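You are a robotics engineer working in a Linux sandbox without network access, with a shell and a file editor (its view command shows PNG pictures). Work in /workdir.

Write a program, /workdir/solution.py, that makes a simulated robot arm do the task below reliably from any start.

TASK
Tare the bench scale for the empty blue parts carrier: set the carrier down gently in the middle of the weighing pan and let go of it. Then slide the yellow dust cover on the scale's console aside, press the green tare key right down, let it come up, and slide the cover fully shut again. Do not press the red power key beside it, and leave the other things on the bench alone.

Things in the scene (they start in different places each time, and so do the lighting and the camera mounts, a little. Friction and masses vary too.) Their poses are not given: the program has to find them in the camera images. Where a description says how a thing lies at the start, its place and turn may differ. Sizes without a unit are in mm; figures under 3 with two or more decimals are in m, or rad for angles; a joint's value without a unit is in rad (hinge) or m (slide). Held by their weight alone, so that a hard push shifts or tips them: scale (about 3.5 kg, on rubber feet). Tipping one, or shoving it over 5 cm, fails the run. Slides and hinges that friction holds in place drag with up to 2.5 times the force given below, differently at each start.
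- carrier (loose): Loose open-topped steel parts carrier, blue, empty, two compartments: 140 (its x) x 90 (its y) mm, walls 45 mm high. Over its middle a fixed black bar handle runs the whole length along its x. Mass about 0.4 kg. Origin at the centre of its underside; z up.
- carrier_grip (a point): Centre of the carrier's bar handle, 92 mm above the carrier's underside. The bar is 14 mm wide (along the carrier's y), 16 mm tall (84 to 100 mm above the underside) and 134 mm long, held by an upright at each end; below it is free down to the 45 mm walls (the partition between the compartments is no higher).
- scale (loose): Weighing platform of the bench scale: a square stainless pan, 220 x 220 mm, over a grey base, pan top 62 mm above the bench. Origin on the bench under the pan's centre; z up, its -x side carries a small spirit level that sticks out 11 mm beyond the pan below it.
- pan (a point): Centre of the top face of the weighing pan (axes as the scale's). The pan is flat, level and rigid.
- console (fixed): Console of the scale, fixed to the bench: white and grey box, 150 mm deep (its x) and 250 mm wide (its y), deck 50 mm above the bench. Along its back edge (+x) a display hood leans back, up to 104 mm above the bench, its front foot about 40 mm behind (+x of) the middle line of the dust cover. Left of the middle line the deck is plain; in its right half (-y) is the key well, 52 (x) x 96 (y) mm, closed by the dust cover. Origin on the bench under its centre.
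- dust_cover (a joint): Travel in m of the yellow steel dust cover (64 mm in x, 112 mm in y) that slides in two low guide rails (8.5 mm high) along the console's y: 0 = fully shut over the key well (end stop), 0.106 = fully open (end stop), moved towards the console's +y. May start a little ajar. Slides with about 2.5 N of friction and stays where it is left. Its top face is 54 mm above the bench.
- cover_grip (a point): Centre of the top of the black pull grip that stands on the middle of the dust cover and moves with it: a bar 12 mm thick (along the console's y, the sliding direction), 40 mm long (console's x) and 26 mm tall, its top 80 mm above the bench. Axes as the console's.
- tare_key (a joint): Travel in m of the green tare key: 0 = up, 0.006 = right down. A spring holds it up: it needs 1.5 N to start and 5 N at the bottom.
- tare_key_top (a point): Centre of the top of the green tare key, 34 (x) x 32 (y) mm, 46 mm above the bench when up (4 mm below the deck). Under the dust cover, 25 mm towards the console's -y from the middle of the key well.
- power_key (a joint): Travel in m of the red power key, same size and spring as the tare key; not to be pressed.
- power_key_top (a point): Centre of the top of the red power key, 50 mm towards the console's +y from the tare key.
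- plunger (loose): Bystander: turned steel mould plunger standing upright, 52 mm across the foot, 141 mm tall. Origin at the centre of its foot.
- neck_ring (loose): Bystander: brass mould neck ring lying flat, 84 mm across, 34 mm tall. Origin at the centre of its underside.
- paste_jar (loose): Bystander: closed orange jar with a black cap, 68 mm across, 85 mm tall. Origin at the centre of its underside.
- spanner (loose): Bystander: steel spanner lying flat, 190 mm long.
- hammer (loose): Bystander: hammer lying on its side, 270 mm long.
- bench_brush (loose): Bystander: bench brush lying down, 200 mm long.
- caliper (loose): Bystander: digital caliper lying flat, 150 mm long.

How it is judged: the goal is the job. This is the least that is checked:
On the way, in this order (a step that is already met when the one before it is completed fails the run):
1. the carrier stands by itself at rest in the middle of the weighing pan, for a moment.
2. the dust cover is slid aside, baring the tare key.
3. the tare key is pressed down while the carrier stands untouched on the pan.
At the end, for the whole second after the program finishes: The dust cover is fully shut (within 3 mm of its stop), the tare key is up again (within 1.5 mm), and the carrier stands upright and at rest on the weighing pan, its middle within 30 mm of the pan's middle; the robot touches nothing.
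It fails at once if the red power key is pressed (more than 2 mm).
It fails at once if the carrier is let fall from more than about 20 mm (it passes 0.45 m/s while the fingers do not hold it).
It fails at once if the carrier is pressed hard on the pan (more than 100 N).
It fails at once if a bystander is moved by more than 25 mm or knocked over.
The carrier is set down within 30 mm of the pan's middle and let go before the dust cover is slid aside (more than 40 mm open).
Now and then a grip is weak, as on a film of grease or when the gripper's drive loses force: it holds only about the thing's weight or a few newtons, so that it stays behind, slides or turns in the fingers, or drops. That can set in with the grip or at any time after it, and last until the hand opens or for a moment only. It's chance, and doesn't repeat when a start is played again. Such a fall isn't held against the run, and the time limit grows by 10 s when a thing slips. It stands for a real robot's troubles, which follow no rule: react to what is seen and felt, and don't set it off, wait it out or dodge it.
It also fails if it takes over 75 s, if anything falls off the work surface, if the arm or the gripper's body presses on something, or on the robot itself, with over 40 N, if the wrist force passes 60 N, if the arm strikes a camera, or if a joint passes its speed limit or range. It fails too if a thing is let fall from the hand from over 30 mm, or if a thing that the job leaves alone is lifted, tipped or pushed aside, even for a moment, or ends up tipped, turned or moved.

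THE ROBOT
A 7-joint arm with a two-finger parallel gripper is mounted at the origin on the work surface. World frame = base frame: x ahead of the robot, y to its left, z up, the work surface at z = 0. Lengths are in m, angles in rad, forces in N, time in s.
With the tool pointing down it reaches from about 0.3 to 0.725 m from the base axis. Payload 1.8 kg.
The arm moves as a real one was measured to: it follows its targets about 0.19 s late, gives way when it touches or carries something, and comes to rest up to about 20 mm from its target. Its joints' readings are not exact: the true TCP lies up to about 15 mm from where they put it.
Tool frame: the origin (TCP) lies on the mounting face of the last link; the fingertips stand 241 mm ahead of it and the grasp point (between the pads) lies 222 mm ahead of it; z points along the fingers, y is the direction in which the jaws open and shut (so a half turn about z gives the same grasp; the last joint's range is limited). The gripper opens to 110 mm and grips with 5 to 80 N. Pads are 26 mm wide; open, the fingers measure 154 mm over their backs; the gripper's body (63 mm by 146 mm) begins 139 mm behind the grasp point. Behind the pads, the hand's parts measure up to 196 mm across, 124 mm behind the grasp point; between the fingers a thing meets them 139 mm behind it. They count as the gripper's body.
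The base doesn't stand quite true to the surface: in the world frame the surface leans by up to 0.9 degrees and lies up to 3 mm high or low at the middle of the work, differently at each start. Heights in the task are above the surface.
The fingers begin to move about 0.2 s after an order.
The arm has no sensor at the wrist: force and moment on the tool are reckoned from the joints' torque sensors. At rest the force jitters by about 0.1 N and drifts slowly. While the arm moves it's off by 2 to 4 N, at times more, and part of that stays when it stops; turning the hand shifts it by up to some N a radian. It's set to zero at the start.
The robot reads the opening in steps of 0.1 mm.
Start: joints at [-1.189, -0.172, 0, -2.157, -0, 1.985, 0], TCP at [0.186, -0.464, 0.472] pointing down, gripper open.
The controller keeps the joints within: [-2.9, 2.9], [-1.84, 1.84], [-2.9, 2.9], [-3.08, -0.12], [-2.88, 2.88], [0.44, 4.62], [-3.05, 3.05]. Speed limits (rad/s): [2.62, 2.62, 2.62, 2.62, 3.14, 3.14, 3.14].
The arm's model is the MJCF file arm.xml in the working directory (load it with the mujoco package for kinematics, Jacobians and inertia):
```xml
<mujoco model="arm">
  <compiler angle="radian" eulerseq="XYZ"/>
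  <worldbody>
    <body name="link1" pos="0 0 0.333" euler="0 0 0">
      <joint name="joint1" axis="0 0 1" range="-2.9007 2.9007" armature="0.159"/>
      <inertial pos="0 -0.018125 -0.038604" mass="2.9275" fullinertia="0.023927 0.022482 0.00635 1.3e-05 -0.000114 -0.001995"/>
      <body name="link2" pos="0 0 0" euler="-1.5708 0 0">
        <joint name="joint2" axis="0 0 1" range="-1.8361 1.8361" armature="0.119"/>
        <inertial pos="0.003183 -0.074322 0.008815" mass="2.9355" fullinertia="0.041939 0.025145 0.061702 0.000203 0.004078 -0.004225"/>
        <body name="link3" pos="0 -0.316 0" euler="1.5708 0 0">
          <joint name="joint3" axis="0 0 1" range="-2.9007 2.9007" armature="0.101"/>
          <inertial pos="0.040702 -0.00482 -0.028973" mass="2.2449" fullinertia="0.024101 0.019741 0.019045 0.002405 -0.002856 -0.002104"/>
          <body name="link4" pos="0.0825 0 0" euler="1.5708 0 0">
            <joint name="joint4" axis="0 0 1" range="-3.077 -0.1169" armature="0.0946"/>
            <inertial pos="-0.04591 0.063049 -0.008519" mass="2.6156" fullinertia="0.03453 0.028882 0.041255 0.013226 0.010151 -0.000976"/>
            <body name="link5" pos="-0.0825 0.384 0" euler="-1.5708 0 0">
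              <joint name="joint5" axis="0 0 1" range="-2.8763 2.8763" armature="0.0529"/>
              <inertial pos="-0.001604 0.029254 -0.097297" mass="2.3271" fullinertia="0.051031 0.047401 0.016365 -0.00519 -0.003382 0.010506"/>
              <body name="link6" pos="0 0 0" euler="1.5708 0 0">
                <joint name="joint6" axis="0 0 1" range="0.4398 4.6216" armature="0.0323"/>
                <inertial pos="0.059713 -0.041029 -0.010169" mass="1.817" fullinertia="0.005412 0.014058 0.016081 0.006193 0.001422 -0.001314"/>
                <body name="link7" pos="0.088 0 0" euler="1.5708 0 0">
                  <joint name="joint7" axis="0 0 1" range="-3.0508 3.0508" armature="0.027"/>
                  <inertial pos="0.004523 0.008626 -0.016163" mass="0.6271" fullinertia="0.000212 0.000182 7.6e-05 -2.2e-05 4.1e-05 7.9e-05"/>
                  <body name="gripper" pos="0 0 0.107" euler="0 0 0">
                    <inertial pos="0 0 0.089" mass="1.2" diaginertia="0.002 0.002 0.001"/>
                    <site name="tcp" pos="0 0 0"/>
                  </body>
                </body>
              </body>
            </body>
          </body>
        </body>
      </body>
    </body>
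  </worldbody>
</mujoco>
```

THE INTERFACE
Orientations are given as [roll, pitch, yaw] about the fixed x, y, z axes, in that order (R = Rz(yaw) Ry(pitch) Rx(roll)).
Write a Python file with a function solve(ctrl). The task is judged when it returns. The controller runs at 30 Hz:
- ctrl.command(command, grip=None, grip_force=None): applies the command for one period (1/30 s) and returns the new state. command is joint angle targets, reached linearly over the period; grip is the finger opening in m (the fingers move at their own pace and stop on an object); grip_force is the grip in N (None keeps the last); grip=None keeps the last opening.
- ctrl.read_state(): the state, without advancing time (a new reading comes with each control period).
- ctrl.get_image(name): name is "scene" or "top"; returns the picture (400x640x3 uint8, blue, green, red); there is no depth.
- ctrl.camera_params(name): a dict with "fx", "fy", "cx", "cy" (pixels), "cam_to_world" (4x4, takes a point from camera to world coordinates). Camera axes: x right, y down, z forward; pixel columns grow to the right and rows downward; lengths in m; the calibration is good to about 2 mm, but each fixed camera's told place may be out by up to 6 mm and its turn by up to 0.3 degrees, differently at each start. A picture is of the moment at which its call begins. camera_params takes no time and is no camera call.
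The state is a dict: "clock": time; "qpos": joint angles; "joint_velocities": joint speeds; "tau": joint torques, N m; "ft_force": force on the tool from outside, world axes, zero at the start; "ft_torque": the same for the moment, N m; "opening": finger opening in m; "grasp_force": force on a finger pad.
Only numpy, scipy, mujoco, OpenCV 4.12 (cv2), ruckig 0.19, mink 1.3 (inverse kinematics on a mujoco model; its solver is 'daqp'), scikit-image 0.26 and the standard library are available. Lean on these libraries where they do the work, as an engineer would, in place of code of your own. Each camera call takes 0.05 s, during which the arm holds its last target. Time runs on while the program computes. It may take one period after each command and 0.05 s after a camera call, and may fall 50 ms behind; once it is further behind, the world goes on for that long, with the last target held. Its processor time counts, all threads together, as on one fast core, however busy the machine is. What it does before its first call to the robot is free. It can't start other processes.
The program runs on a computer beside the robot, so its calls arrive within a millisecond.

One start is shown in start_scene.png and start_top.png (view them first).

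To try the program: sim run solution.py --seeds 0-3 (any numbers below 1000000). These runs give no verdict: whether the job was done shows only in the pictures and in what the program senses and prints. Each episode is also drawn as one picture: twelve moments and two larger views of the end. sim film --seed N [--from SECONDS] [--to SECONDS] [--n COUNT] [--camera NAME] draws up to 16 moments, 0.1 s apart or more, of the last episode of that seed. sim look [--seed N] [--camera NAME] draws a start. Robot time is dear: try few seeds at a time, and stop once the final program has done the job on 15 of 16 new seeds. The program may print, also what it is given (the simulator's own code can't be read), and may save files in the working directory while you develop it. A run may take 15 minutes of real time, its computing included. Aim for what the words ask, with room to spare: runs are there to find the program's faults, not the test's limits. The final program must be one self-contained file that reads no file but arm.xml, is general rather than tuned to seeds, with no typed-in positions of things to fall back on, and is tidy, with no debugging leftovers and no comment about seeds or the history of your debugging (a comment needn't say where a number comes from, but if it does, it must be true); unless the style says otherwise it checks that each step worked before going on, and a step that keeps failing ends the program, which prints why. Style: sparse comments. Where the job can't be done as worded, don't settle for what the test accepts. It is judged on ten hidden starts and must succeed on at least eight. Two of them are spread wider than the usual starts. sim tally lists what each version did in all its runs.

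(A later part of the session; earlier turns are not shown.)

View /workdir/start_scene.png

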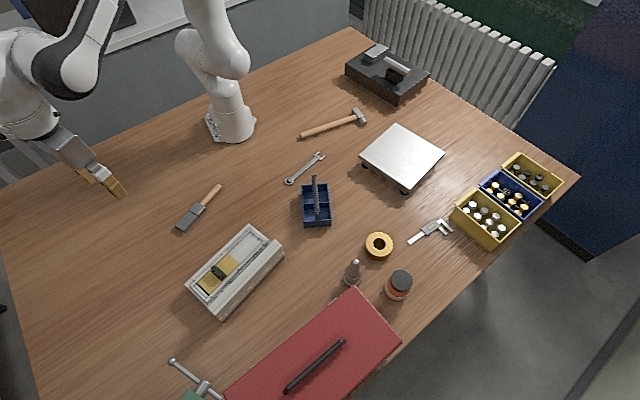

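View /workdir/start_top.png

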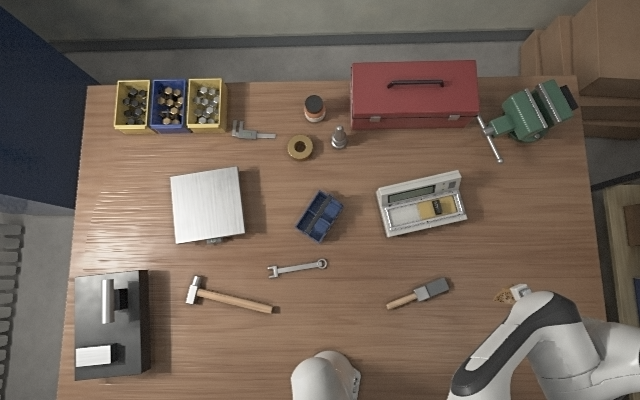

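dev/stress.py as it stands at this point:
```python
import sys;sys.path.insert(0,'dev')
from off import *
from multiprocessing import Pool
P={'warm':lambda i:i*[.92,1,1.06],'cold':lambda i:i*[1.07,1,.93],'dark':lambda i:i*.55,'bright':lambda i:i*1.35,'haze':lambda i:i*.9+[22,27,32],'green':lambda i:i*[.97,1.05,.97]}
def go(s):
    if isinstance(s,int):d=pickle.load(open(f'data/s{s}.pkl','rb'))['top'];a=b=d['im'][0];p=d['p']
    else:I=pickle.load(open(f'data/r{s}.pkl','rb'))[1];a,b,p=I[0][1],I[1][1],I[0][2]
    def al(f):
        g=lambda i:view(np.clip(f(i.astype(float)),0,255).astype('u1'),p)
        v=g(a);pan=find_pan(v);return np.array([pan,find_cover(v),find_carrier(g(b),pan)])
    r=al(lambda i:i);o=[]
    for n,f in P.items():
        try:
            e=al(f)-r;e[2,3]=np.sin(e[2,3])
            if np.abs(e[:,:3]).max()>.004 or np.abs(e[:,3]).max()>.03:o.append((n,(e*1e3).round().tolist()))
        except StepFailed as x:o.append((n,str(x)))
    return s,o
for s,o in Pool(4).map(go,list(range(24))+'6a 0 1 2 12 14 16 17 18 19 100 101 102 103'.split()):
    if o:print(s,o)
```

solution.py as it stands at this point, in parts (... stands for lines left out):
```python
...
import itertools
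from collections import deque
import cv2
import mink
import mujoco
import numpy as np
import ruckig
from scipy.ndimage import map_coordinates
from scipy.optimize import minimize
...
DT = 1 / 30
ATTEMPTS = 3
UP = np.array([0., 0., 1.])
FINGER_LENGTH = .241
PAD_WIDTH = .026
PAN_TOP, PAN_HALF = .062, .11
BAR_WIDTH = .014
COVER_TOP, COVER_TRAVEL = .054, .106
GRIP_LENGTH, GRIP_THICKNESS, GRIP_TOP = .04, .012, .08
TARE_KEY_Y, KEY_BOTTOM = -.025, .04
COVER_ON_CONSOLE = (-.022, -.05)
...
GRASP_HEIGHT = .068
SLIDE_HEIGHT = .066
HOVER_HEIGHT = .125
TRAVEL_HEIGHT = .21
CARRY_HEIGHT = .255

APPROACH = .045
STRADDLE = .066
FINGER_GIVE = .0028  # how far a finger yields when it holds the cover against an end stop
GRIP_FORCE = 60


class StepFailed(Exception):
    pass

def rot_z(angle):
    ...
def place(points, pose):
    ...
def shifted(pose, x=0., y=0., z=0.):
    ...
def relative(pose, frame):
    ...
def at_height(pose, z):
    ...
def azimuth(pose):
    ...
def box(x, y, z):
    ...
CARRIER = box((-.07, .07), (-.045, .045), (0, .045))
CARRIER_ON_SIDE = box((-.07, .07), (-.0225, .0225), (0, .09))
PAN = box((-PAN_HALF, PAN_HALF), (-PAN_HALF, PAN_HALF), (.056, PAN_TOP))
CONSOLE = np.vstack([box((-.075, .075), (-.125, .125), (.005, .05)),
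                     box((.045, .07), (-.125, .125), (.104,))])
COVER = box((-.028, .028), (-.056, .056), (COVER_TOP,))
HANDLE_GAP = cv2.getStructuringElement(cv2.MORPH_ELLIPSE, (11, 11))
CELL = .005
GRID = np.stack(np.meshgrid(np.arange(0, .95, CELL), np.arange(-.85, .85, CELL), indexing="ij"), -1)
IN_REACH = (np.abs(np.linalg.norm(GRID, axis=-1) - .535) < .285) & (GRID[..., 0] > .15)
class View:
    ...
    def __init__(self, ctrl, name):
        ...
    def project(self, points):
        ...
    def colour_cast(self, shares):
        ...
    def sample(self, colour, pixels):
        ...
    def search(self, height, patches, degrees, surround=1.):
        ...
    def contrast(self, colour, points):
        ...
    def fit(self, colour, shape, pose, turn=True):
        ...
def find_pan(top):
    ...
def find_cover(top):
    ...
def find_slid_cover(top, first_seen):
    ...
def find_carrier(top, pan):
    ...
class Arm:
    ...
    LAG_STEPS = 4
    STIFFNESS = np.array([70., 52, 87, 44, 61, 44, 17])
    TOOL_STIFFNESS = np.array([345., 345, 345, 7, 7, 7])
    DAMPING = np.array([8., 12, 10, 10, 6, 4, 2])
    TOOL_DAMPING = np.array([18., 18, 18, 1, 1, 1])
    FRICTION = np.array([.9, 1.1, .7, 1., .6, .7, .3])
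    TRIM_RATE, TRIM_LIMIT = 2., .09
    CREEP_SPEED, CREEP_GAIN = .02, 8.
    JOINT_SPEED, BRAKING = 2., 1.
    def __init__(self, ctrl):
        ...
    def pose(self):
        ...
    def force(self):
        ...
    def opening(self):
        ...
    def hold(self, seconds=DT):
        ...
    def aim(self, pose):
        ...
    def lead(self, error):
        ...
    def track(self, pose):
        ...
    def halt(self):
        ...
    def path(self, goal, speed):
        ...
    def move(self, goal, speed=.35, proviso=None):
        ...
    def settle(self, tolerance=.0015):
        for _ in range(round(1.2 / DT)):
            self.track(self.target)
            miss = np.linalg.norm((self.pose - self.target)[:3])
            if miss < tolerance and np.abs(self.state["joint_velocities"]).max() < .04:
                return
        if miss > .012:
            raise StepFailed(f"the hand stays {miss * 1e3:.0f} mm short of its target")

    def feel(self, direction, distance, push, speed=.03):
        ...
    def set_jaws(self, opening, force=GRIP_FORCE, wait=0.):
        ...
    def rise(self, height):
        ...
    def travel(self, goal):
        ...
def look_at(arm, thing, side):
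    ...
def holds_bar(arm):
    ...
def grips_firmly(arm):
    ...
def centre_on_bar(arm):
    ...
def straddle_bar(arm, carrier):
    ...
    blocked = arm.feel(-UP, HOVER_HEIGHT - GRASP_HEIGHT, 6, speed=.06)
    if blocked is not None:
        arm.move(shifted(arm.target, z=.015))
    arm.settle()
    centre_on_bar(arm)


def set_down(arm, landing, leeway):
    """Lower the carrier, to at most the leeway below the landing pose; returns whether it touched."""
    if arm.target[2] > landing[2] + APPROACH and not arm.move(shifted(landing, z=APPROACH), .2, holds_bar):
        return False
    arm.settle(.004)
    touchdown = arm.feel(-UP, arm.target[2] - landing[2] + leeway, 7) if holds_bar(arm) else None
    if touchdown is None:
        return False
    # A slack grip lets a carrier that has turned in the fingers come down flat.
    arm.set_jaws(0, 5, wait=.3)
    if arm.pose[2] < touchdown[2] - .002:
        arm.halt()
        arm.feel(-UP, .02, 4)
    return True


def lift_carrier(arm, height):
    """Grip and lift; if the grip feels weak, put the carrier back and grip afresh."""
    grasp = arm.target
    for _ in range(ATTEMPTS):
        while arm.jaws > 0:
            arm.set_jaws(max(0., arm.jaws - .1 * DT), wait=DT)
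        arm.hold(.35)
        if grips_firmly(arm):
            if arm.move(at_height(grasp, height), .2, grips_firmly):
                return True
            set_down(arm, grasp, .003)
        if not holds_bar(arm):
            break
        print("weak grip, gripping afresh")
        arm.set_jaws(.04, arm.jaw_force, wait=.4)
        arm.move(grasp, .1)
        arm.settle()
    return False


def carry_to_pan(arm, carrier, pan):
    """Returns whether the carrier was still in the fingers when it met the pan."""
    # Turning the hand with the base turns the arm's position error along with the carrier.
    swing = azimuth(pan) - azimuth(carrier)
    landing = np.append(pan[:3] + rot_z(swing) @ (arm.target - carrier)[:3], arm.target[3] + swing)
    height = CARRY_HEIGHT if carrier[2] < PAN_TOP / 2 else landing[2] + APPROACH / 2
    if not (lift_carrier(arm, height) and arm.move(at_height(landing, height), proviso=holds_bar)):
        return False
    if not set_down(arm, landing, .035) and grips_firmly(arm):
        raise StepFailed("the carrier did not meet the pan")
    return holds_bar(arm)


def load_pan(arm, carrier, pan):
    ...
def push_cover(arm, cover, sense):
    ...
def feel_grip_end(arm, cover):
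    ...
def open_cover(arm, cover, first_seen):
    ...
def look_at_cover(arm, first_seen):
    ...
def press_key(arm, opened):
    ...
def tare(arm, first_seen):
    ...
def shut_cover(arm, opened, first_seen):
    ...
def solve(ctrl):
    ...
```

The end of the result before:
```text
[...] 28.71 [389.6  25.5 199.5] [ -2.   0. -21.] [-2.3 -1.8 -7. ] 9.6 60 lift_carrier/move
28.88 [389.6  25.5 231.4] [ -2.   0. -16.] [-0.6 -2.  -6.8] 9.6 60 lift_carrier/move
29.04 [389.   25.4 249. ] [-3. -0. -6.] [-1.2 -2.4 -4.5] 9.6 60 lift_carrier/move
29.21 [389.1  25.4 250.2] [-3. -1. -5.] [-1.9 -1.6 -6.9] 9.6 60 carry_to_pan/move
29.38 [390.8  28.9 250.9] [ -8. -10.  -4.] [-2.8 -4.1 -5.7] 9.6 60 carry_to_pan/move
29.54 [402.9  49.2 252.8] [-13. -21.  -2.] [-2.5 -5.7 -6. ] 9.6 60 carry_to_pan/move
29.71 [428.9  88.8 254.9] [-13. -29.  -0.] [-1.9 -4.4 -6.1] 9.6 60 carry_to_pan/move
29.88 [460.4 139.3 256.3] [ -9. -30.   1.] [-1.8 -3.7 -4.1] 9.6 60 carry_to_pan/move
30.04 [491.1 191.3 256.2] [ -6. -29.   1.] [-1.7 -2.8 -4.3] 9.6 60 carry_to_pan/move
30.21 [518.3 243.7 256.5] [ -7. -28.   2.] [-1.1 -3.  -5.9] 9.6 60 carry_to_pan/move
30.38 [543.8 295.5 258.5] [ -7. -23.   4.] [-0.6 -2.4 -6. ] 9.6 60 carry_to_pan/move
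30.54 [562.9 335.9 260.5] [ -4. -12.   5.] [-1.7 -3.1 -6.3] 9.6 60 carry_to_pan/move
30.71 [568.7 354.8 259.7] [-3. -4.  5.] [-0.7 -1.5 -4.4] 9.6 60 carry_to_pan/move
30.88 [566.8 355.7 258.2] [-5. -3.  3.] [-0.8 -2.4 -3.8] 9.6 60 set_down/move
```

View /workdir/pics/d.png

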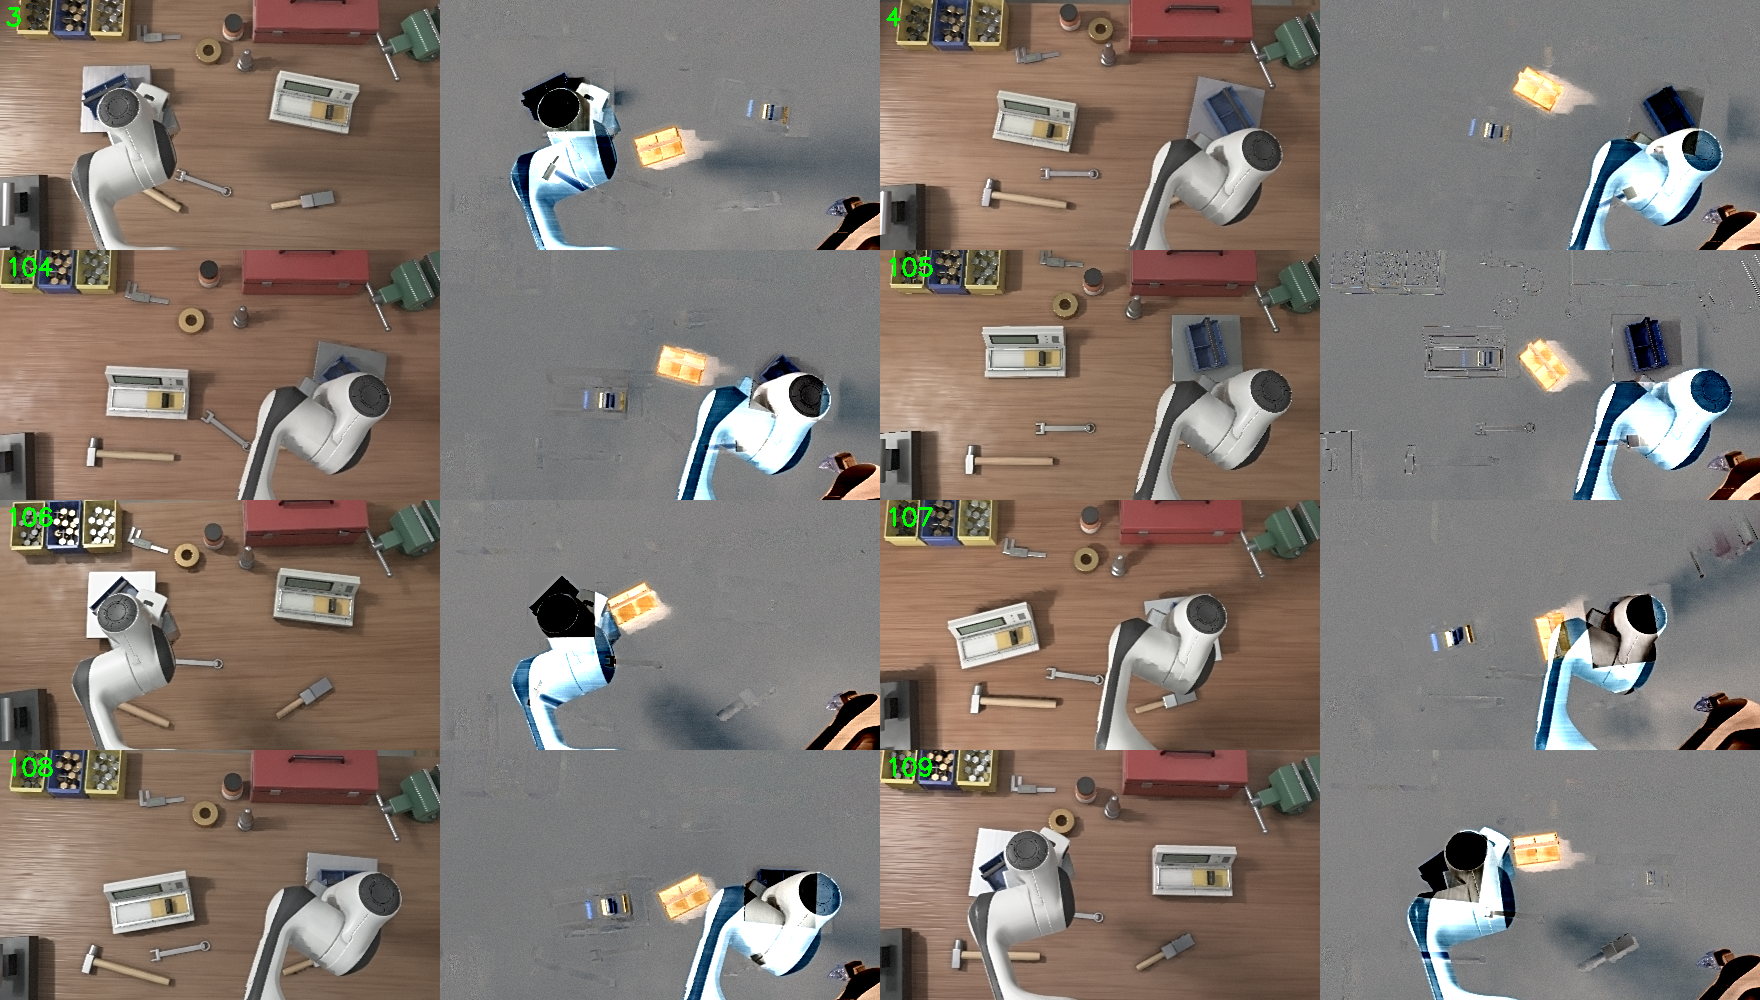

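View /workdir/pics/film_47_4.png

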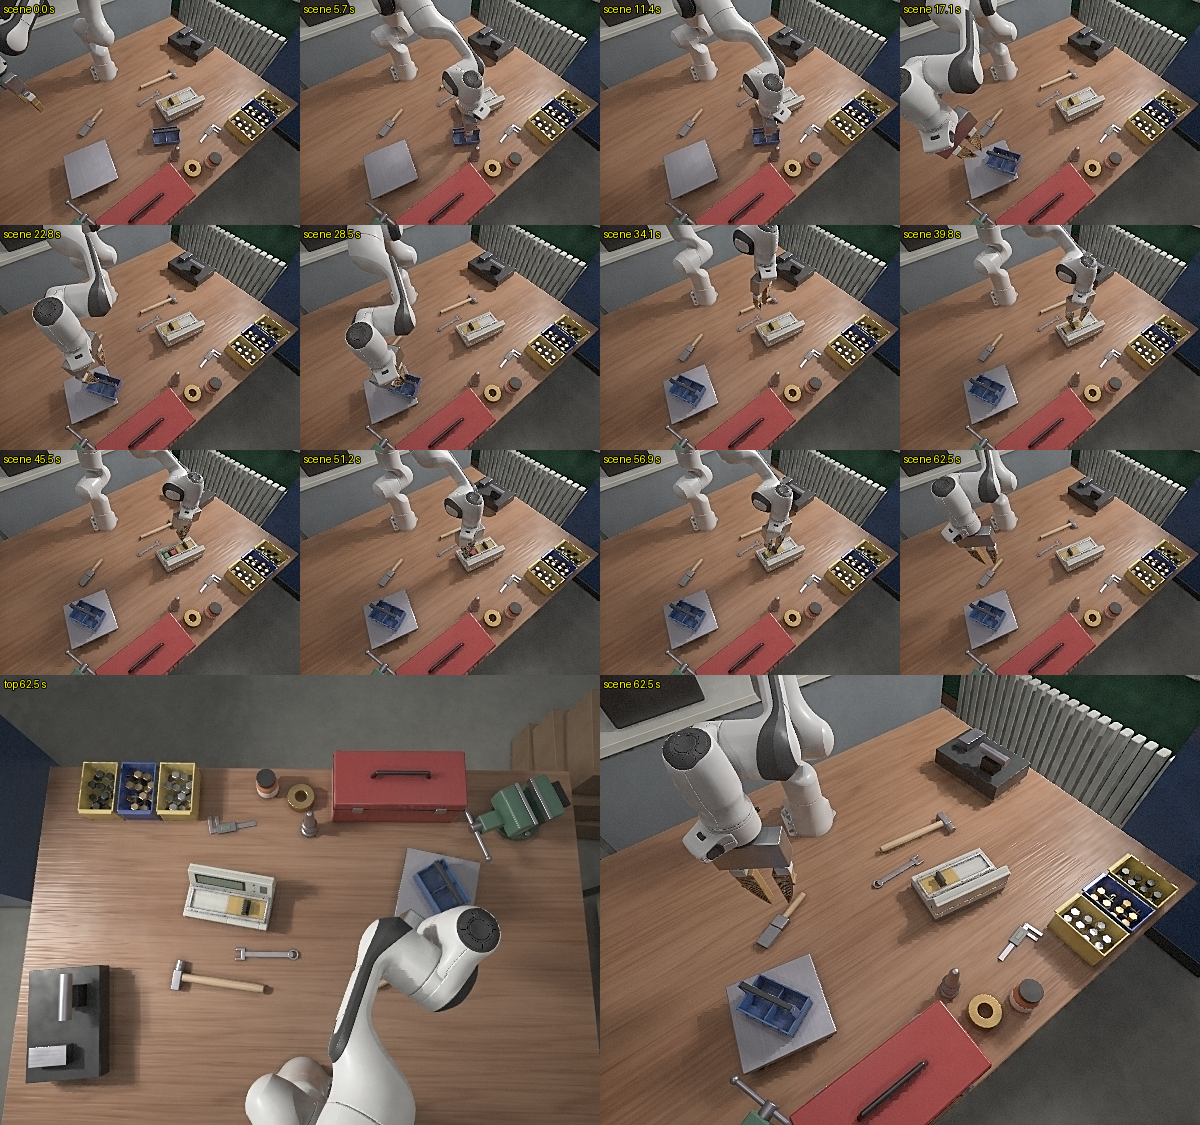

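```bash
cd /workdir; python - <<'E'
s=open('solution.py').read()
def rep(a,b):
    global s
    assert s.count(a)==1,a
    s=s.replace(a,b)
rep('''def set_down(arm, landing, leeway):
    """Lower the carrier, to at most the leeway below the landing pose; returns whether it touched."""''','''def set_down(arm, landing):
    """Lower the carrier until it touches, at about the landing pose; returns whether it did."""''')
rep('landing[2] + leeway, 7)','landing[2] + .035, 7)')
rep('set_down(arm, grasp, .003)','set_down(arm, grasp)')
rep('set_down(arm, landing, .035)','set_down(arm, landing)')
rep('if miss > .012:','if miss > 8 * tolerance:')
rep('''FINGER_GIVE = .0028  # how far a finger yields when it holds the cover against an end stop''','''FINGER_GIVE = .0028  # how far the hand's reckoned place overruns an end stop of the cover''')
open('solution.py','w').write(s)
E
python - <<'E'
import sys;sys.path[:0]=['.','dev']
exec(open('dev/tune.py').read().split('for k in(')[0])
for r,az in((.78,.65),(.74,-.6),(.3,.1)):
    c=C((1,1,1));a=S.Arm(c);v=[];h=a.hold;a.hold=lambda *x:(h(*x),v.append(np.r_[np.abs(c.P.d.qvel).max(),c.P.d.qpos]))
    g=np.array([r*np.cos(az),r*np.sin(az),.1,.5]);a.travel(g);e=a.pose-a.target;a.move(g);a.settle(.003);a.move(S.at_height(g,.04),.03);a.settle();e2=a.pose-a.target;a.rise(.255);a.travel(np.array([.45,0,0,0]))
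    v=np.array(v);print(r,e*1e3,e2*1e3,v.max(0),v.min(0))
E
OMP_NUM_THREADS=1 python dev/stress.py; cat solution.py
```

```text
0.78 [-10.9  -7.8  -3.9  -1.4] [-0.5 -0.4  0.1 -0.5] [ 2.   0.7  0.9  0.  -0.7 -0.   2.1  0.4] [ 0.  -1.2 -0.6 -0.  -2.6 -0.   1.5 -0. ]
0.74 [ -5.4  -1.3   0.5 -26.6] [-0.1 -0.   0.3 -0.8] [ 1.7 -0.   0.8  0.  -0.9 -0.   2.1  0. ] [ 0.  -1.2 -0.3  0.  -2.3 -0.   1.6 -1.1]
0.3 [-1.3 -2.2 -1.5 -7.4] [ 0.  -0.2  0.4 -1.2] [ 1.3  0.1 -0.2  0.  -2.2 -0.   2.5  0. ] [ 0.  -1.2 -0.9 -0.  -3.  -0.   1.8 -0.4]
13 [('cold', [[-262.0, 433.0, 0.0, 225.0], [-0.0, -0.0, 0.0, -1.0], [-0.0, -0.0, 0.0, 2.0]])]
"""Tare the bench scale: carrier onto the pan, cover open, tare key pressed, cover shut.

The cameras place things to a centimetre or two; the arm feels for the rest.
A pose is (x, y, z, yaw). The hand's pose is that of its fingertips, pointing down.
"""
import itertools
from collections import deque

import cv2
import mink
import mujoco
import numpy as np
import ruckig
from scipy.ndimage import map_coordinates
from scipy.optimize import minimize

cv2.setNumThreads(1)

DT = 1 / 30
ATTEMPTS = 3
UP = np.array([0., 0., 1.])

FINGER_LENGTH = .241
PAD_WIDTH = .026
PAN_TOP, PAN_HALF = .062, .11
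BAR_WIDTH = .014
COVER_TOP, COVER_TRAVEL = .054, .106
GRIP_LENGTH, GRIP_THICKNESS, GRIP_TOP = .04, .012, .08
TARE_KEY_Y, KEY_BOTTOM = -.025, .04
COVER_ON_CONSOLE = (-.022, -.05)

# Fingertip heights above the surface that the thing stands on.
GRASP_HEIGHT = .068
SLIDE_HEIGHT = .066
HOVER_HEIGHT = .125
TRAVEL_HEIGHT = .21
CARRY_HEIGHT = .255

APPROACH = .045
STRADDLE = .066
FINGER_GIVE = .0028  # how far the hand's reckoned place overruns an end stop of the cover
GRIP_FORCE = 60


class StepFailed(Exception):
    pass


def rot_z(angle):
    c, s = np.cos(angle), np.sin(angle)
    return np.array([[c, -s, 0], [s, c, 0], [0, 0, 1]])


def place(points, pose):
    return points @ rot_z(pose[3]).T + pose[:3]


def shifted(pose, x=0., y=0., z=0.):
    return np.append(place(np.array([x, y, z]), pose), pose[3])


def relative(pose, frame):
    return (pose[:3] - frame[:3]) @ rot_z(frame[3])


def at_height(pose, z):
    return np.array([pose[0], pose[1], z, pose[3]])


def azimuth(pose):
    return np.arctan2(pose[1], pose[0])


def box(x, y, z):
    return np.array(list(itertools.product(x, y, z)), float)


# ---------------------------------------------------------------- vision

CARRIER = box((-.07, .07), (-.045, .045), (0, .045))
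CARRIER_ON_SIDE = box((-.07, .07), (-.0225, .0225), (0, .09))
PAN = box((-PAN_HALF, PAN_HALF), (-PAN_HALF, PAN_HALF), (.056, PAN_TOP))
CONSOLE = np.vstack([box((-.075, .075), (-.125, .125), (.005, .05)),
                     box((.045, .07), (-.125, .125), (.104,))])
COVER = box((-.028, .028), (-.056, .056), (COVER_TOP,))

HANDLE_GAP = cv2.getStructuringElement(cv2.MORPH_ELLIPSE, (11, 11))

CELL = .005
GRID = np.stack(np.meshgrid(np.arange(0, .95, CELL), np.arange(-.85, .85, CELL), indexing="ij"), -1)
IN_REACH = (np.abs(np.linalg.norm(GRID, axis=-1) - .535) < .285) & (GRID[..., 0] > .15)


class View:
    """One picture, as maps of how blue, cool (bluish and dark), grey and yellow each pixel is."""

    def __init__(self, ctrl, name):
        params = ctrl.camera_params(name)
        self.focal = np.array([params["fx"], params["fy"]])
        self.centre = np.array([params["cx"], params["cy"]])
        mount = np.asarray(params["cam_to_world"])
        self.axes, self.origin = mount[:3, :3], mount[:3, 3]
        image = cv2.GaussianBlur(ctrl.get_image(name).astype(np.float32), (0, 0), .6)
        total = image.sum(-1) + 15
        shares = image / total[..., None]
        b, g, r = cv2.split(shares - self.colour_cast(shares))
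        self.colours = {
            "blue": cv2.morphologyEx(np.clip((b - r + .005) / .1, 0, 1), cv2.MORPH_CLOSE, HANDLE_GAP),
            "cool": np.clip((b - r) / .14, -1, 1) - .5 * np.log(total),
            "grey": np.clip(1.25 - np.abs(r - b) / .1 - np.abs(r - g) / .2, 0, 1),
            "yellow": np.clip((g - b - .7 * np.maximum(r - g, 0)) / .1, 0, 1),
        }

    def project(self, points):
        p = (points - self.origin) @ self.axes
        return p[..., :2] / p[..., 2:] * self.focal + self.centre

    def colour_cast(self, shares):
        """The lighting's tint, as shown by the nearly grey things on the bench."""
        pixels = self.project(np.dstack([GRID, np.zeros(GRID.shape[:2])])).astype(np.float32)
        bench = cv2.remap(shares, pixels, None, cv2.INTER_NEAREST, borderValue=(1, 0, 0))[IN_REACH]
        grey = np.median(bench[np.abs(np.diff(bench)).max(1) < .035], axis=0)
        return grey - grey.mean()

    def sample(self, colour, pixels):
        return map_coordinates(self.colours[colour], [pixels[..., 1], pixels[..., 0]], order=1, mode="nearest")

    def search(self, height, patches, degrees, surround=1.):
        """Rough pose of a pattern of (colour, centre, half size) rectangles lying at a height."""
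        pixels = self.project(np.dstack([GRID, np.full(GRID.shape[:2], height)]))
        plans = [self.sample(colour, pixels) for colour, _, _ in patches]
        span = np.arange(-36, 37) * CELL
        cells = np.stack(np.meshgrid(span, span, indexing="ij"), -1)
        candidates = []
        for yaw in np.radians(degrees):
            score = 0
            for plan, (_, centre, half) in zip(plans, patches):
                beyond = (np.abs(cells @ rot_z(yaw)[:2, :2] - centre) - half).max(-1)
                inside, around = beyond < 0, (beyond > 0) & (beyond < .02)
                template = inside / inside.sum() - surround * around / around.sum()
                score = score + cv2.filter2D(plan, -1, template)[IN_REACH]
            candidates.append((score.max(), *GRID[IN_REACH][score.argmax()], 0, yaw))
        return np.array(max(candidates)[1:])

    def contrast(self, colour, points):
        """How much more of the colour lies just inside the points' outline than just outside."""
        hull = cv2.convexHull(self.project(points).astype(np.float32))[:, 0].astype(float)
        edges = np.roll(hull, -1, 0) - hull
        lengths = np.linalg.norm(edges, axis=1) + 1e-9
        outward = (edges[:, ::-1] * (1, -1) / lengths[:, None])[:, None]
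        outline = hull[:, None] + edges[:, None] * np.linspace(.03, .97, 24)[:, None]
        v = self.sample(colour, np.array([outline + k * outward for k in (-1.6, -.7, .7, 1.6)]))
        return np.average((v[0] + v[1] - v[2] - v[3]).mean(1), weights=lengths) / 2

    def fit(self, colour, shape, pose, turn=True):
        """Refine a pose in the level plane; returns it with its outline's contrast."""
        steps = np.diag([.005, .005, 0, .05])[[0, 1, 3] if turn else [0, 1]]
        nearby = [shifted(pose, x, y) for x, y in itertools.product(np.linspace(-.009, .009, 7), repeat=2)]
        pose = max(nearby, key=lambda start: self.contrast(colour, place(shape, start)))
        simplex = np.vstack([np.zeros(len(steps)), np.eye(len(steps))])
        best = minimize(lambda u: -self.contrast(colour, place(shape, pose + u @ steps)), simplex[0],
                        method="Nelder-Mead",
                        options={"initial_simplex": simplex, "xatol": .03, "fatol": 1e-3, "maxfev": 250})
        return pose + best.x @ steps, -best.fun


def find_pan(top):
    rough = top.search(PAN_TOP, [("grey", (0, 0), PAN_HALF)], range(-45, 45, 6))
    pan, contrast = top.fit("grey", PAN, rough)
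    if contrast < .25:
        raise StepFailed("the weighing pan is not to be seen")
    return at_height(pan, PAN_TOP)


def find_cover(top):
    rough = top.search(COVER_TOP, [("grey", (0, 0), (.08, .128)), ("yellow", COVER_ON_CONSOLE, (.028, .056))],
                       range(-180, 180, 6))
    console, _ = top.fit("grey", CONSOLE, rough)
    cover, contrast = top.fit("yellow", COVER, shifted(console, *COVER_ON_CONSOLE), turn=False)
    if contrast < .07:
        raise StepFailed("the dust cover is not to be seen")
    return cover


def find_slid_cover(top, first_seen):
    along_rails = [shifted(first_seen, y=y) for y in np.arange(-.03, .12, CELL)]
    rough = max(along_rails, key=lambda pose: top.contrast("yellow", place(COVER, pose)))
    return top.fit("yellow", COVER, rough, turn=False)[0]


def find_carrier(top, pan):
    rough = top.search(.03, [("blue", (0, 0), (.074, .049))], range(0, 180, 8), surround=.5)
    raised = rough.copy()
    raised[:3] += (top.origin - rough[:3]) * PAN_TOP / top.origin[2]
    if np.abs(relative(raised, pan)).max() < PAN_HALF:
        rough = raised
    carrier, contrast = top.fit("cool", CARRIER, rough)
    if contrast < max(.2, top.fit("cool", CARRIER_ON_SIDE, rough)[1]):
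        raise StepFailed("the carrier is not to be seen standing upright")
    return carrier


# ---------------------------------------------------------------- arm

class Arm:
    """Straight fingertip moves. The joint servos are soft, so their targets lead the plan by
    what inertia, damping and friction take, and an integrator trims what is left."""

    LAG_STEPS = 4
    STIFFNESS = np.array([70., 52, 87, 44, 61, 44, 17])
    TOOL_STIFFNESS = np.array([345., 345, 345, 7, 7, 7])
    DAMPING = np.array([8., 12, 10, 10, 6, 4, 2])
    TOOL_DAMPING = np.array([18., 18, 18, 1, 1, 1])
    FRICTION = np.array([.9, 1.1, .7, 1., .6, .7, .3])
    TRIM_RATE, TRIM_LIMIT = 2., .09
    CREEP_SPEED, CREEP_GAIN = .02, 8.
    JOINT_SPEED, BRAKING = 2., 1.

    def __init__(self, ctrl):
        self.model = mujoco.MjModel.from_xml_path("arm.xml")
        self.model.jnt_range[3, 1] = -.75  # keeps the elbow short of straight
        self.measured = mink.Configuration(self.model)
        self.planned = mink.Configuration(self.model)
        self.reach = mink.FrameTask("tcp", "site", position_cost=1., orientation_cost=.5)
        self.posture = mink.PostureTask(self.model, cost=[0, 0, .1, 0, 0, 0, 0])
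        self.posture.set_target(np.zeros(7))
        self.limits = [mink.ConfigurationLimit(self.model)]

        self.ctrl = ctrl
        self.state = ctrl.read_state()
        self.command = np.array(self.state["qpos"])
        self.trim = np.zeros(7)
        self.jaws, self.jaw_force = STRADDLE, GRIP_FORCE
        self.planned.update(self.command)
        self.recent = deque([self.command] * self.LAG_STEPS, self.LAG_STEPS)
        self.target = self.pose

    @property
    def pose(self):
        self.measured.update(np.array(self.state["qpos"]))
        tool = self.measured.get_transform_frame_to_world("tcp", "site").as_matrix()
        return np.append(tool[:3, 3] + FINGER_LENGTH * tool[:3, 2], np.arctan2(tool[1, 0], tool[0, 0]))

    @property
    def force(self):
        return np.array(self.state["ft_force"])

    @property
    def opening(self):
        return self.state["opening"]

    def hold(self, seconds=DT):
        for _ in range(round(seconds / DT)):
            self.state = self.ctrl.command(self.command, grip=self.jaws, grip_force=self.jaw_force)

    def aim(self, pose):
        self.target = np.array(pose)
        down = mink.SO3.from_rpy_radians(np.pi, 0, pose[3])
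        self.reach.set_target(mink.SE3.from_rotation_and_translation(down, self.target[:3] + FINGER_LENGTH * UP))
        for _ in range(3):
            step = mink.solve_ik(self.planned, [self.reach, self.posture], 1., "daqp", 1e-5, limits=self.limits)
            self.planned.integrate_inplace(step, 1.)
        return self.planned.q

    def lead(self, error):
        older, old, new = list(self.recent)[-3:]
        speed, acceleration = (new - old) / DT, (new - 2 * old + older) / DT ** 2
        jacobian = self.planned.get_frame_jacobian("tcp", "site")
        torque = (self.planned.get_inertia_matrix() @ acceleration
                  + self.DAMPING * speed + jacobian.T @ (self.TOOL_DAMPING * (jacobian @ speed))
                  + self.FRICTION * np.tanh((speed + self.CREEP_GAIN * error) / self.CREEP_SPEED))
        return np.linalg.solve(np.diag(self.STIFFNESS) + jacobian.T * self.TOOL_STIFFNESS @ jacobian, torque)

    def track(self, pose):
        error = self.recent[0] - self.state["qpos"]
        self.recent.append(self.aim(pose))
        self.trim = np.clip(self.trim + self.TRIM_RATE * DT * error, -self.TRIM_LIMIT, self.TRIM_LIMIT)
        change = self.recent[-1] + self.lead(error) + self.trim - self.command
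        self.command = self.command + change / max(1., np.abs(change).max() / (self.JOINT_SPEED * DT))
        self.hold()

    def halt(self):
        """Plan on from where the hand has got to. It keeps pressing until it next moves."""
        self.recent.extend([self.aim(np.append(self.pose[:3], self.target[3]))] * self.LAG_STEPS)

    def path(self, goal, speed):
        """Poses, one per period, along the straight line to the goal."""
        start, change = self.target, goal - self.target
        distance, turn = np.linalg.norm(change[:3]) + 1e-4, abs(change[3]) + 1e-4
        request, progress = ruckig.InputParameter(1), ruckig.Trajectory(1)
        request.current_position, request.target_position = [0.], [1.]
        request.max_velocity = [min(speed / distance, 1.3 / turn)]
        request.max_acceleration = [min(.8 / distance, 4. / turn)]
        request.max_jerk = [min(5. / distance, 25. / turn)]
        ruckig.Ruckig(1).calculate(request, progress)
        for t in np.arange(DT, progress.duration + DT, DT):
            yield start + change * progress.at_time(min(t, progress.duration))[0][0]

    def move(self, goal, speed=.35, proviso=None):
        """Brakes and returns False as soon as proviso(arm) fails."""
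        for pose in self.path(goal, speed):
            stride = pose - self.target
            self.track(pose)
            if proviso and not proviso(self):
                periods = int(np.linalg.norm(stride[:3]) / (self.BRAKING * DT ** 2)) + 2
                for share in np.linspace(1, 0, periods)[1:]:
                    self.track(self.target + share * stride)
                return False
        return True

    def settle(self, tolerance=.0015):
        for _ in range(round(1.2 / DT)):
            self.track(self.target)
            miss = np.linalg.norm((self.pose - self.target)[:3])
            if miss < tolerance and np.abs(self.state["joint_velocities"]).max() < .04:
                return
        if miss > 8 * tolerance:
            raise StepFailed(f"the hand stays {miss * 1e3:.0f} mm short of its target")

    def feel(self, direction, distance, push, speed=.03):
        """Advance until the hand stalls against the given force; returns its pose there, or None."""
        free, trim = self.force, self.trim
        trail = deque([self.pose[:3] @ direction], 4)
        for pose in self.path(self.target + np.append(direction * distance, 0), speed):
            self.track(pose)
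            trail.append(self.pose[:3] @ direction)
            resistance = (free - self.force) @ direction
            stalled = trail[-1] - trail[0] < speed * DT
            if resistance > push + (0 if stalled else 8):
                self.trim = trim
                self.halt()
                return self.pose
        return None

    def set_jaws(self, opening, force=GRIP_FORCE, wait=0.):
        self.jaws, self.jaw_force = opening, force
        self.hold(wait)

    def rise(self, height):
        if self.target[2] < height:
            self.move(at_height(self.target, height))

    def travel(self, goal):
        """Up, and across above everything on the bench to over the goal."""
        self.rise(TRAVEL_HEIGHT)
        self.move(at_height(goal, TRAVEL_HEIGHT), .45)
        self.settle(.006)


def look_at(arm, thing, side):
    """Swing the arm to one side (+1 left, -1 right) of a thing and take the top view."""
    arm.travel(shifted(np.array([0, 0, 0, azimuth(thing) + .95 * side]), x=.46))
    return View(arm.ctrl, "top")


# ---------------------------------------------------------------- carrier

def holds_bar(arm):
    return .003 < arm.opening < 2 * BAR_WIDTH


def grips_firmly(arm):
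    return holds_bar(arm) and arm.state["grasp_force"] > .75 * GRIP_FORCE


def centre_on_bar(arm):
    """Close slowly until one finger meets the bar, then shift the hand rather than the carrier."""
    across = rot_z(arm.target[3])[:, 1]
    arm.hold(.3)
    pushes = deque([arm.force @ across], 20)
    while arm.opening > BAR_WIDTH + .006 and arm.jaws > .002:
        arm.set_jaws(arm.jaws - .04 * DT, wait=DT)
        pushes.append(arm.force @ across)
        push = pushes[-1] - np.median(pushes)
        if arm.state["grasp_force"] > .05 and abs(push) > .25:
            offset = np.sign(push) * (arm.opening - BAR_WIDTH) / 2
            arm.set_jaws(arm.opening + .004)
            arm.move(shifted(arm.target, y=offset))
            arm.settle()
            return


def straddle_bar(arm, carrier):
    grasp = shifted(carrier, z=GRASP_HEIGHT)
    grasp[3] -= np.pi * np.round((grasp[3] - azimuth(grasp)) / np.pi)
    arm.set_jaws(STRADDLE)
    arm.travel(grasp)
    arm.move(shifted(grasp, z=HOVER_HEIGHT - GRASP_HEIGHT))
    blocked = arm.feel(-UP, HOVER_HEIGHT - GRASP_HEIGHT, 6, speed=.06)
    if blocked is not None:
        arm.move(shifted(arm.target, z=.015))
    arm.settle()
    centre_on_bar(arm)


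def set_down(arm, landing):
    """Lower the carrier until it touches, at about the landing pose; returns whether it did."""
    if arm.target[2] > landing[2] + APPROACH and not arm.move(shifted(landing, z=APPROACH), .2, holds_bar):
        return False
    arm.settle(.004)
    touchdown = arm.feel(-UP, arm.target[2] - landing[2] + .035, 7) if holds_bar(arm) else None
    if touchdown is None:
        return False
    # A slack grip lets a carrier that has turned in the fingers come down flat.
    arm.set_jaws(0, 5, wait=.3)
    if arm.pose[2] < touchdown[2] - .002:
        arm.halt()
        arm.feel(-UP, .02, 4)
    return True


def lift_carrier(arm, height):
    """Grip and lift; if the grip feels weak, put the carrier back and grip afresh."""
    grasp = arm.target
    for _ in range(ATTEMPTS):
        while arm.jaws > 0:
            arm.set_jaws(max(0., arm.jaws - .1 * DT), wait=DT)
        arm.hold(.35)
        if grips_firmly(arm):
            if arm.move(at_height(grasp, height), .2, grips_firmly):
                return True
            set_down(arm, grasp)
        if not holds_bar(arm):
            break
        print("weak grip, gripping afresh")
        arm.set_jaws(.04, arm.jaw_force, wait=.4)
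        arm.move(grasp, .1)
        arm.settle()
    return False


def carry_to_pan(arm, carrier, pan):
    """Returns whether the carrier was still in the fingers when it met the pan."""
    # Turning the hand with the base turns the arm's position error along with the carrier.
    swing = azimuth(pan) - azimuth(carrier)
    landing = np.append(pan[:3] + rot_z(swing) @ (arm.target - carrier)[:3], arm.target[3] + swing)
    height = CARRY_HEIGHT if carrier[2] < PAN_TOP / 2 else landing[2] + APPROACH / 2
    if not (lift_carrier(arm, height) and arm.move(at_height(landing, height), proviso=holds_bar)):
        return False
    if not set_down(arm, landing) and grips_firmly(arm):
        raise StepFailed("the carrier did not meet the pan")
    return holds_bar(arm)


def load_pan(arm, carrier, pan):
    side = -np.sign(pan[1])
    for _ in range(ATTEMPTS):
        straddle_bar(arm, carrier)
        landed = carry_to_pan(arm, carrier, pan)
        arm.set_jaws(.05, arm.jaw_force, wait=.45)
        carrier = find_carrier(look_at(arm, pan if landed else carrier, side), pan)
        miss = np.linalg.norm(relative(carrier, pan))
        print(f"carrier {'set down' if landed else 'lost'}, {miss * 1e3:.0f} mm from the middle of the pan")
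        if miss < .02:
            return
    raise StepFailed("the carrier could not be set down in the middle of the pan")


# ---------------------------------------------------------------- console

def push_cover(arm, cover, sense):
    """Push the straddled grip along the console's y to an end stop; returns the cover's pose there.

    The jaws stay apart, so that errors in the hand's path put no load on the rails.
    """
    along = sense * rot_z(cover[3])[:, 1]
    stop = arm.feel(along, COVER_TRAVEL + arm.opening + .03, 16, speed=.05)
    arm.move(shifted(arm.target, y=-sense * .012))
    if stop is None:
        return None
    slack = (arm.opening - GRIP_THICKNESS) / 2 + FINGER_GIVE
    return shifted(cover, y=relative(stop, cover)[1] - sense * slack)


def feel_grip_end(arm, cover):
    """Touch the grip's near end with shut fingers; returns the cover's pose, corrected in its x."""
    touching = -(GRIP_LENGTH + PAD_WIDTH) / 2
    start = shifted(cover, x=touching - .028, z=SLIDE_HEIGHT)
    arm.move(shifted(start, y=relative(arm.target, cover)[1]))
    arm.set_jaws(0)
    arm.move(start)
    arm.settle()
    contact = arm.feel(rot_z(cover[3])[:, 0], .065, 6)
    if contact is None:
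        return None
    arm.move(shifted(arm.target, x=-.01))
    return shifted(cover, x=relative(contact, cover)[0] - touching)


def open_cover(arm, cover, first_seen):
    """Returns the pose of the fully open cover, as felt in the arm's own reckoning, or None."""
    arm.set_jaws(STRADDLE)
    arm.travel(cover)
    arm.move(shifted(cover, z=GRIP_TOP + .02))
    arm.settle(.003)
    contact = arm.feel(-UP, .075, 6)
    if contact is None:
        return None
    cover = at_height(cover, contact[2] - COVER_TOP)
    arm.move(shifted(cover, z=SLIDE_HEIGHT))
    arm.settle()
    cover = push_cover(arm, cover, 1)
    if cover is None or relative(cover, first_seen)[1] < .55 * COVER_TRAVEL:
        return None
    return feel_grip_end(arm, cover)


def look_at_cover(arm, first_seen):
    return find_slid_cover(look_at(arm, first_seen, -np.sign(first_seen[1])), first_seen)


def press_key(arm, opened):
    """Returns whether the fingertips went as deep as the tare key's bottom."""
    key = shifted(opened, y=TARE_KEY_Y - COVER_TRAVEL)
    clear = opened[2] + GRIP_TOP + .025
    arm.rise(clear)
    arm.move(at_height(key, clear))
    arm.move(shifted(key, z=SLIDE_HEIGHT))
    arm.settle()
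    bottom = arm.feel(-UP, .05, 10, speed=.02)
    arm.hold(.3)
    arm.rise(clear)
    if bottom is None:
        return False
    height = relative(bottom, key)[2]
    print(f"tare key pressed to {height * 1e3:.1f} mm above the bench")
    return height < KEY_BOTTOM + .0025


def tare(arm, first_seen):
    cover = first_seen
    for _ in range(ATTEMPTS):
        opened = open_cover(arm, cover, first_seen)
        if opened is not None:
            print("cover open, felt", np.round(relative(opened, first_seen) * 1e3), "mm from where it was first seen")
            if press_key(arm, opened):
                return opened
        cover = look_at_cover(arm, first_seen)
    raise StepFailed("the dust cover would not slide open" if opened is None else "the tare key would not go down")


def shut_cover(arm, opened, first_seen):
    cover = opened
    for _ in range(ATTEMPTS):
        arm.set_jaws(.04)
        arm.move(at_height(cover, arm.target[2]))
        arm.settle(.003)
        arm.move(shifted(cover, z=SLIDE_HEIGHT), .15)
        arm.settle()
        shut = push_cover(arm, opened, -1)
        arm.settle(.003)
        seen = look_at_cover(arm, first_seen)
        ajar = relative(seen, first_seen)[1]
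        if shut is not None:
            travel = relative(opened, shut)[1]
            print(f"cover slid back {travel * 1e3:.1f} mm, seen {ajar * 1e3:+.1f} mm from where it began")
            if travel > COVER_TRAVEL - .003 and ajar < .003:
                return
        cover = shifted(opened, y=ajar - COVER_TRAVEL)
    raise StepFailed("the dust cover could not be slid shut")


def solve(ctrl):
    arm = Arm(ctrl)
    try:
        top = View(ctrl, "top")
        pan, cover = find_pan(top), find_cover(top)
        load_pan(arm, find_carrier(top, pan), pan)
        opened = tare(arm, cover)
        shut_cover(arm, opened, cover)
        print("scale tared")
    except StepFailed as reason:
        print("stopped:", reason)
```

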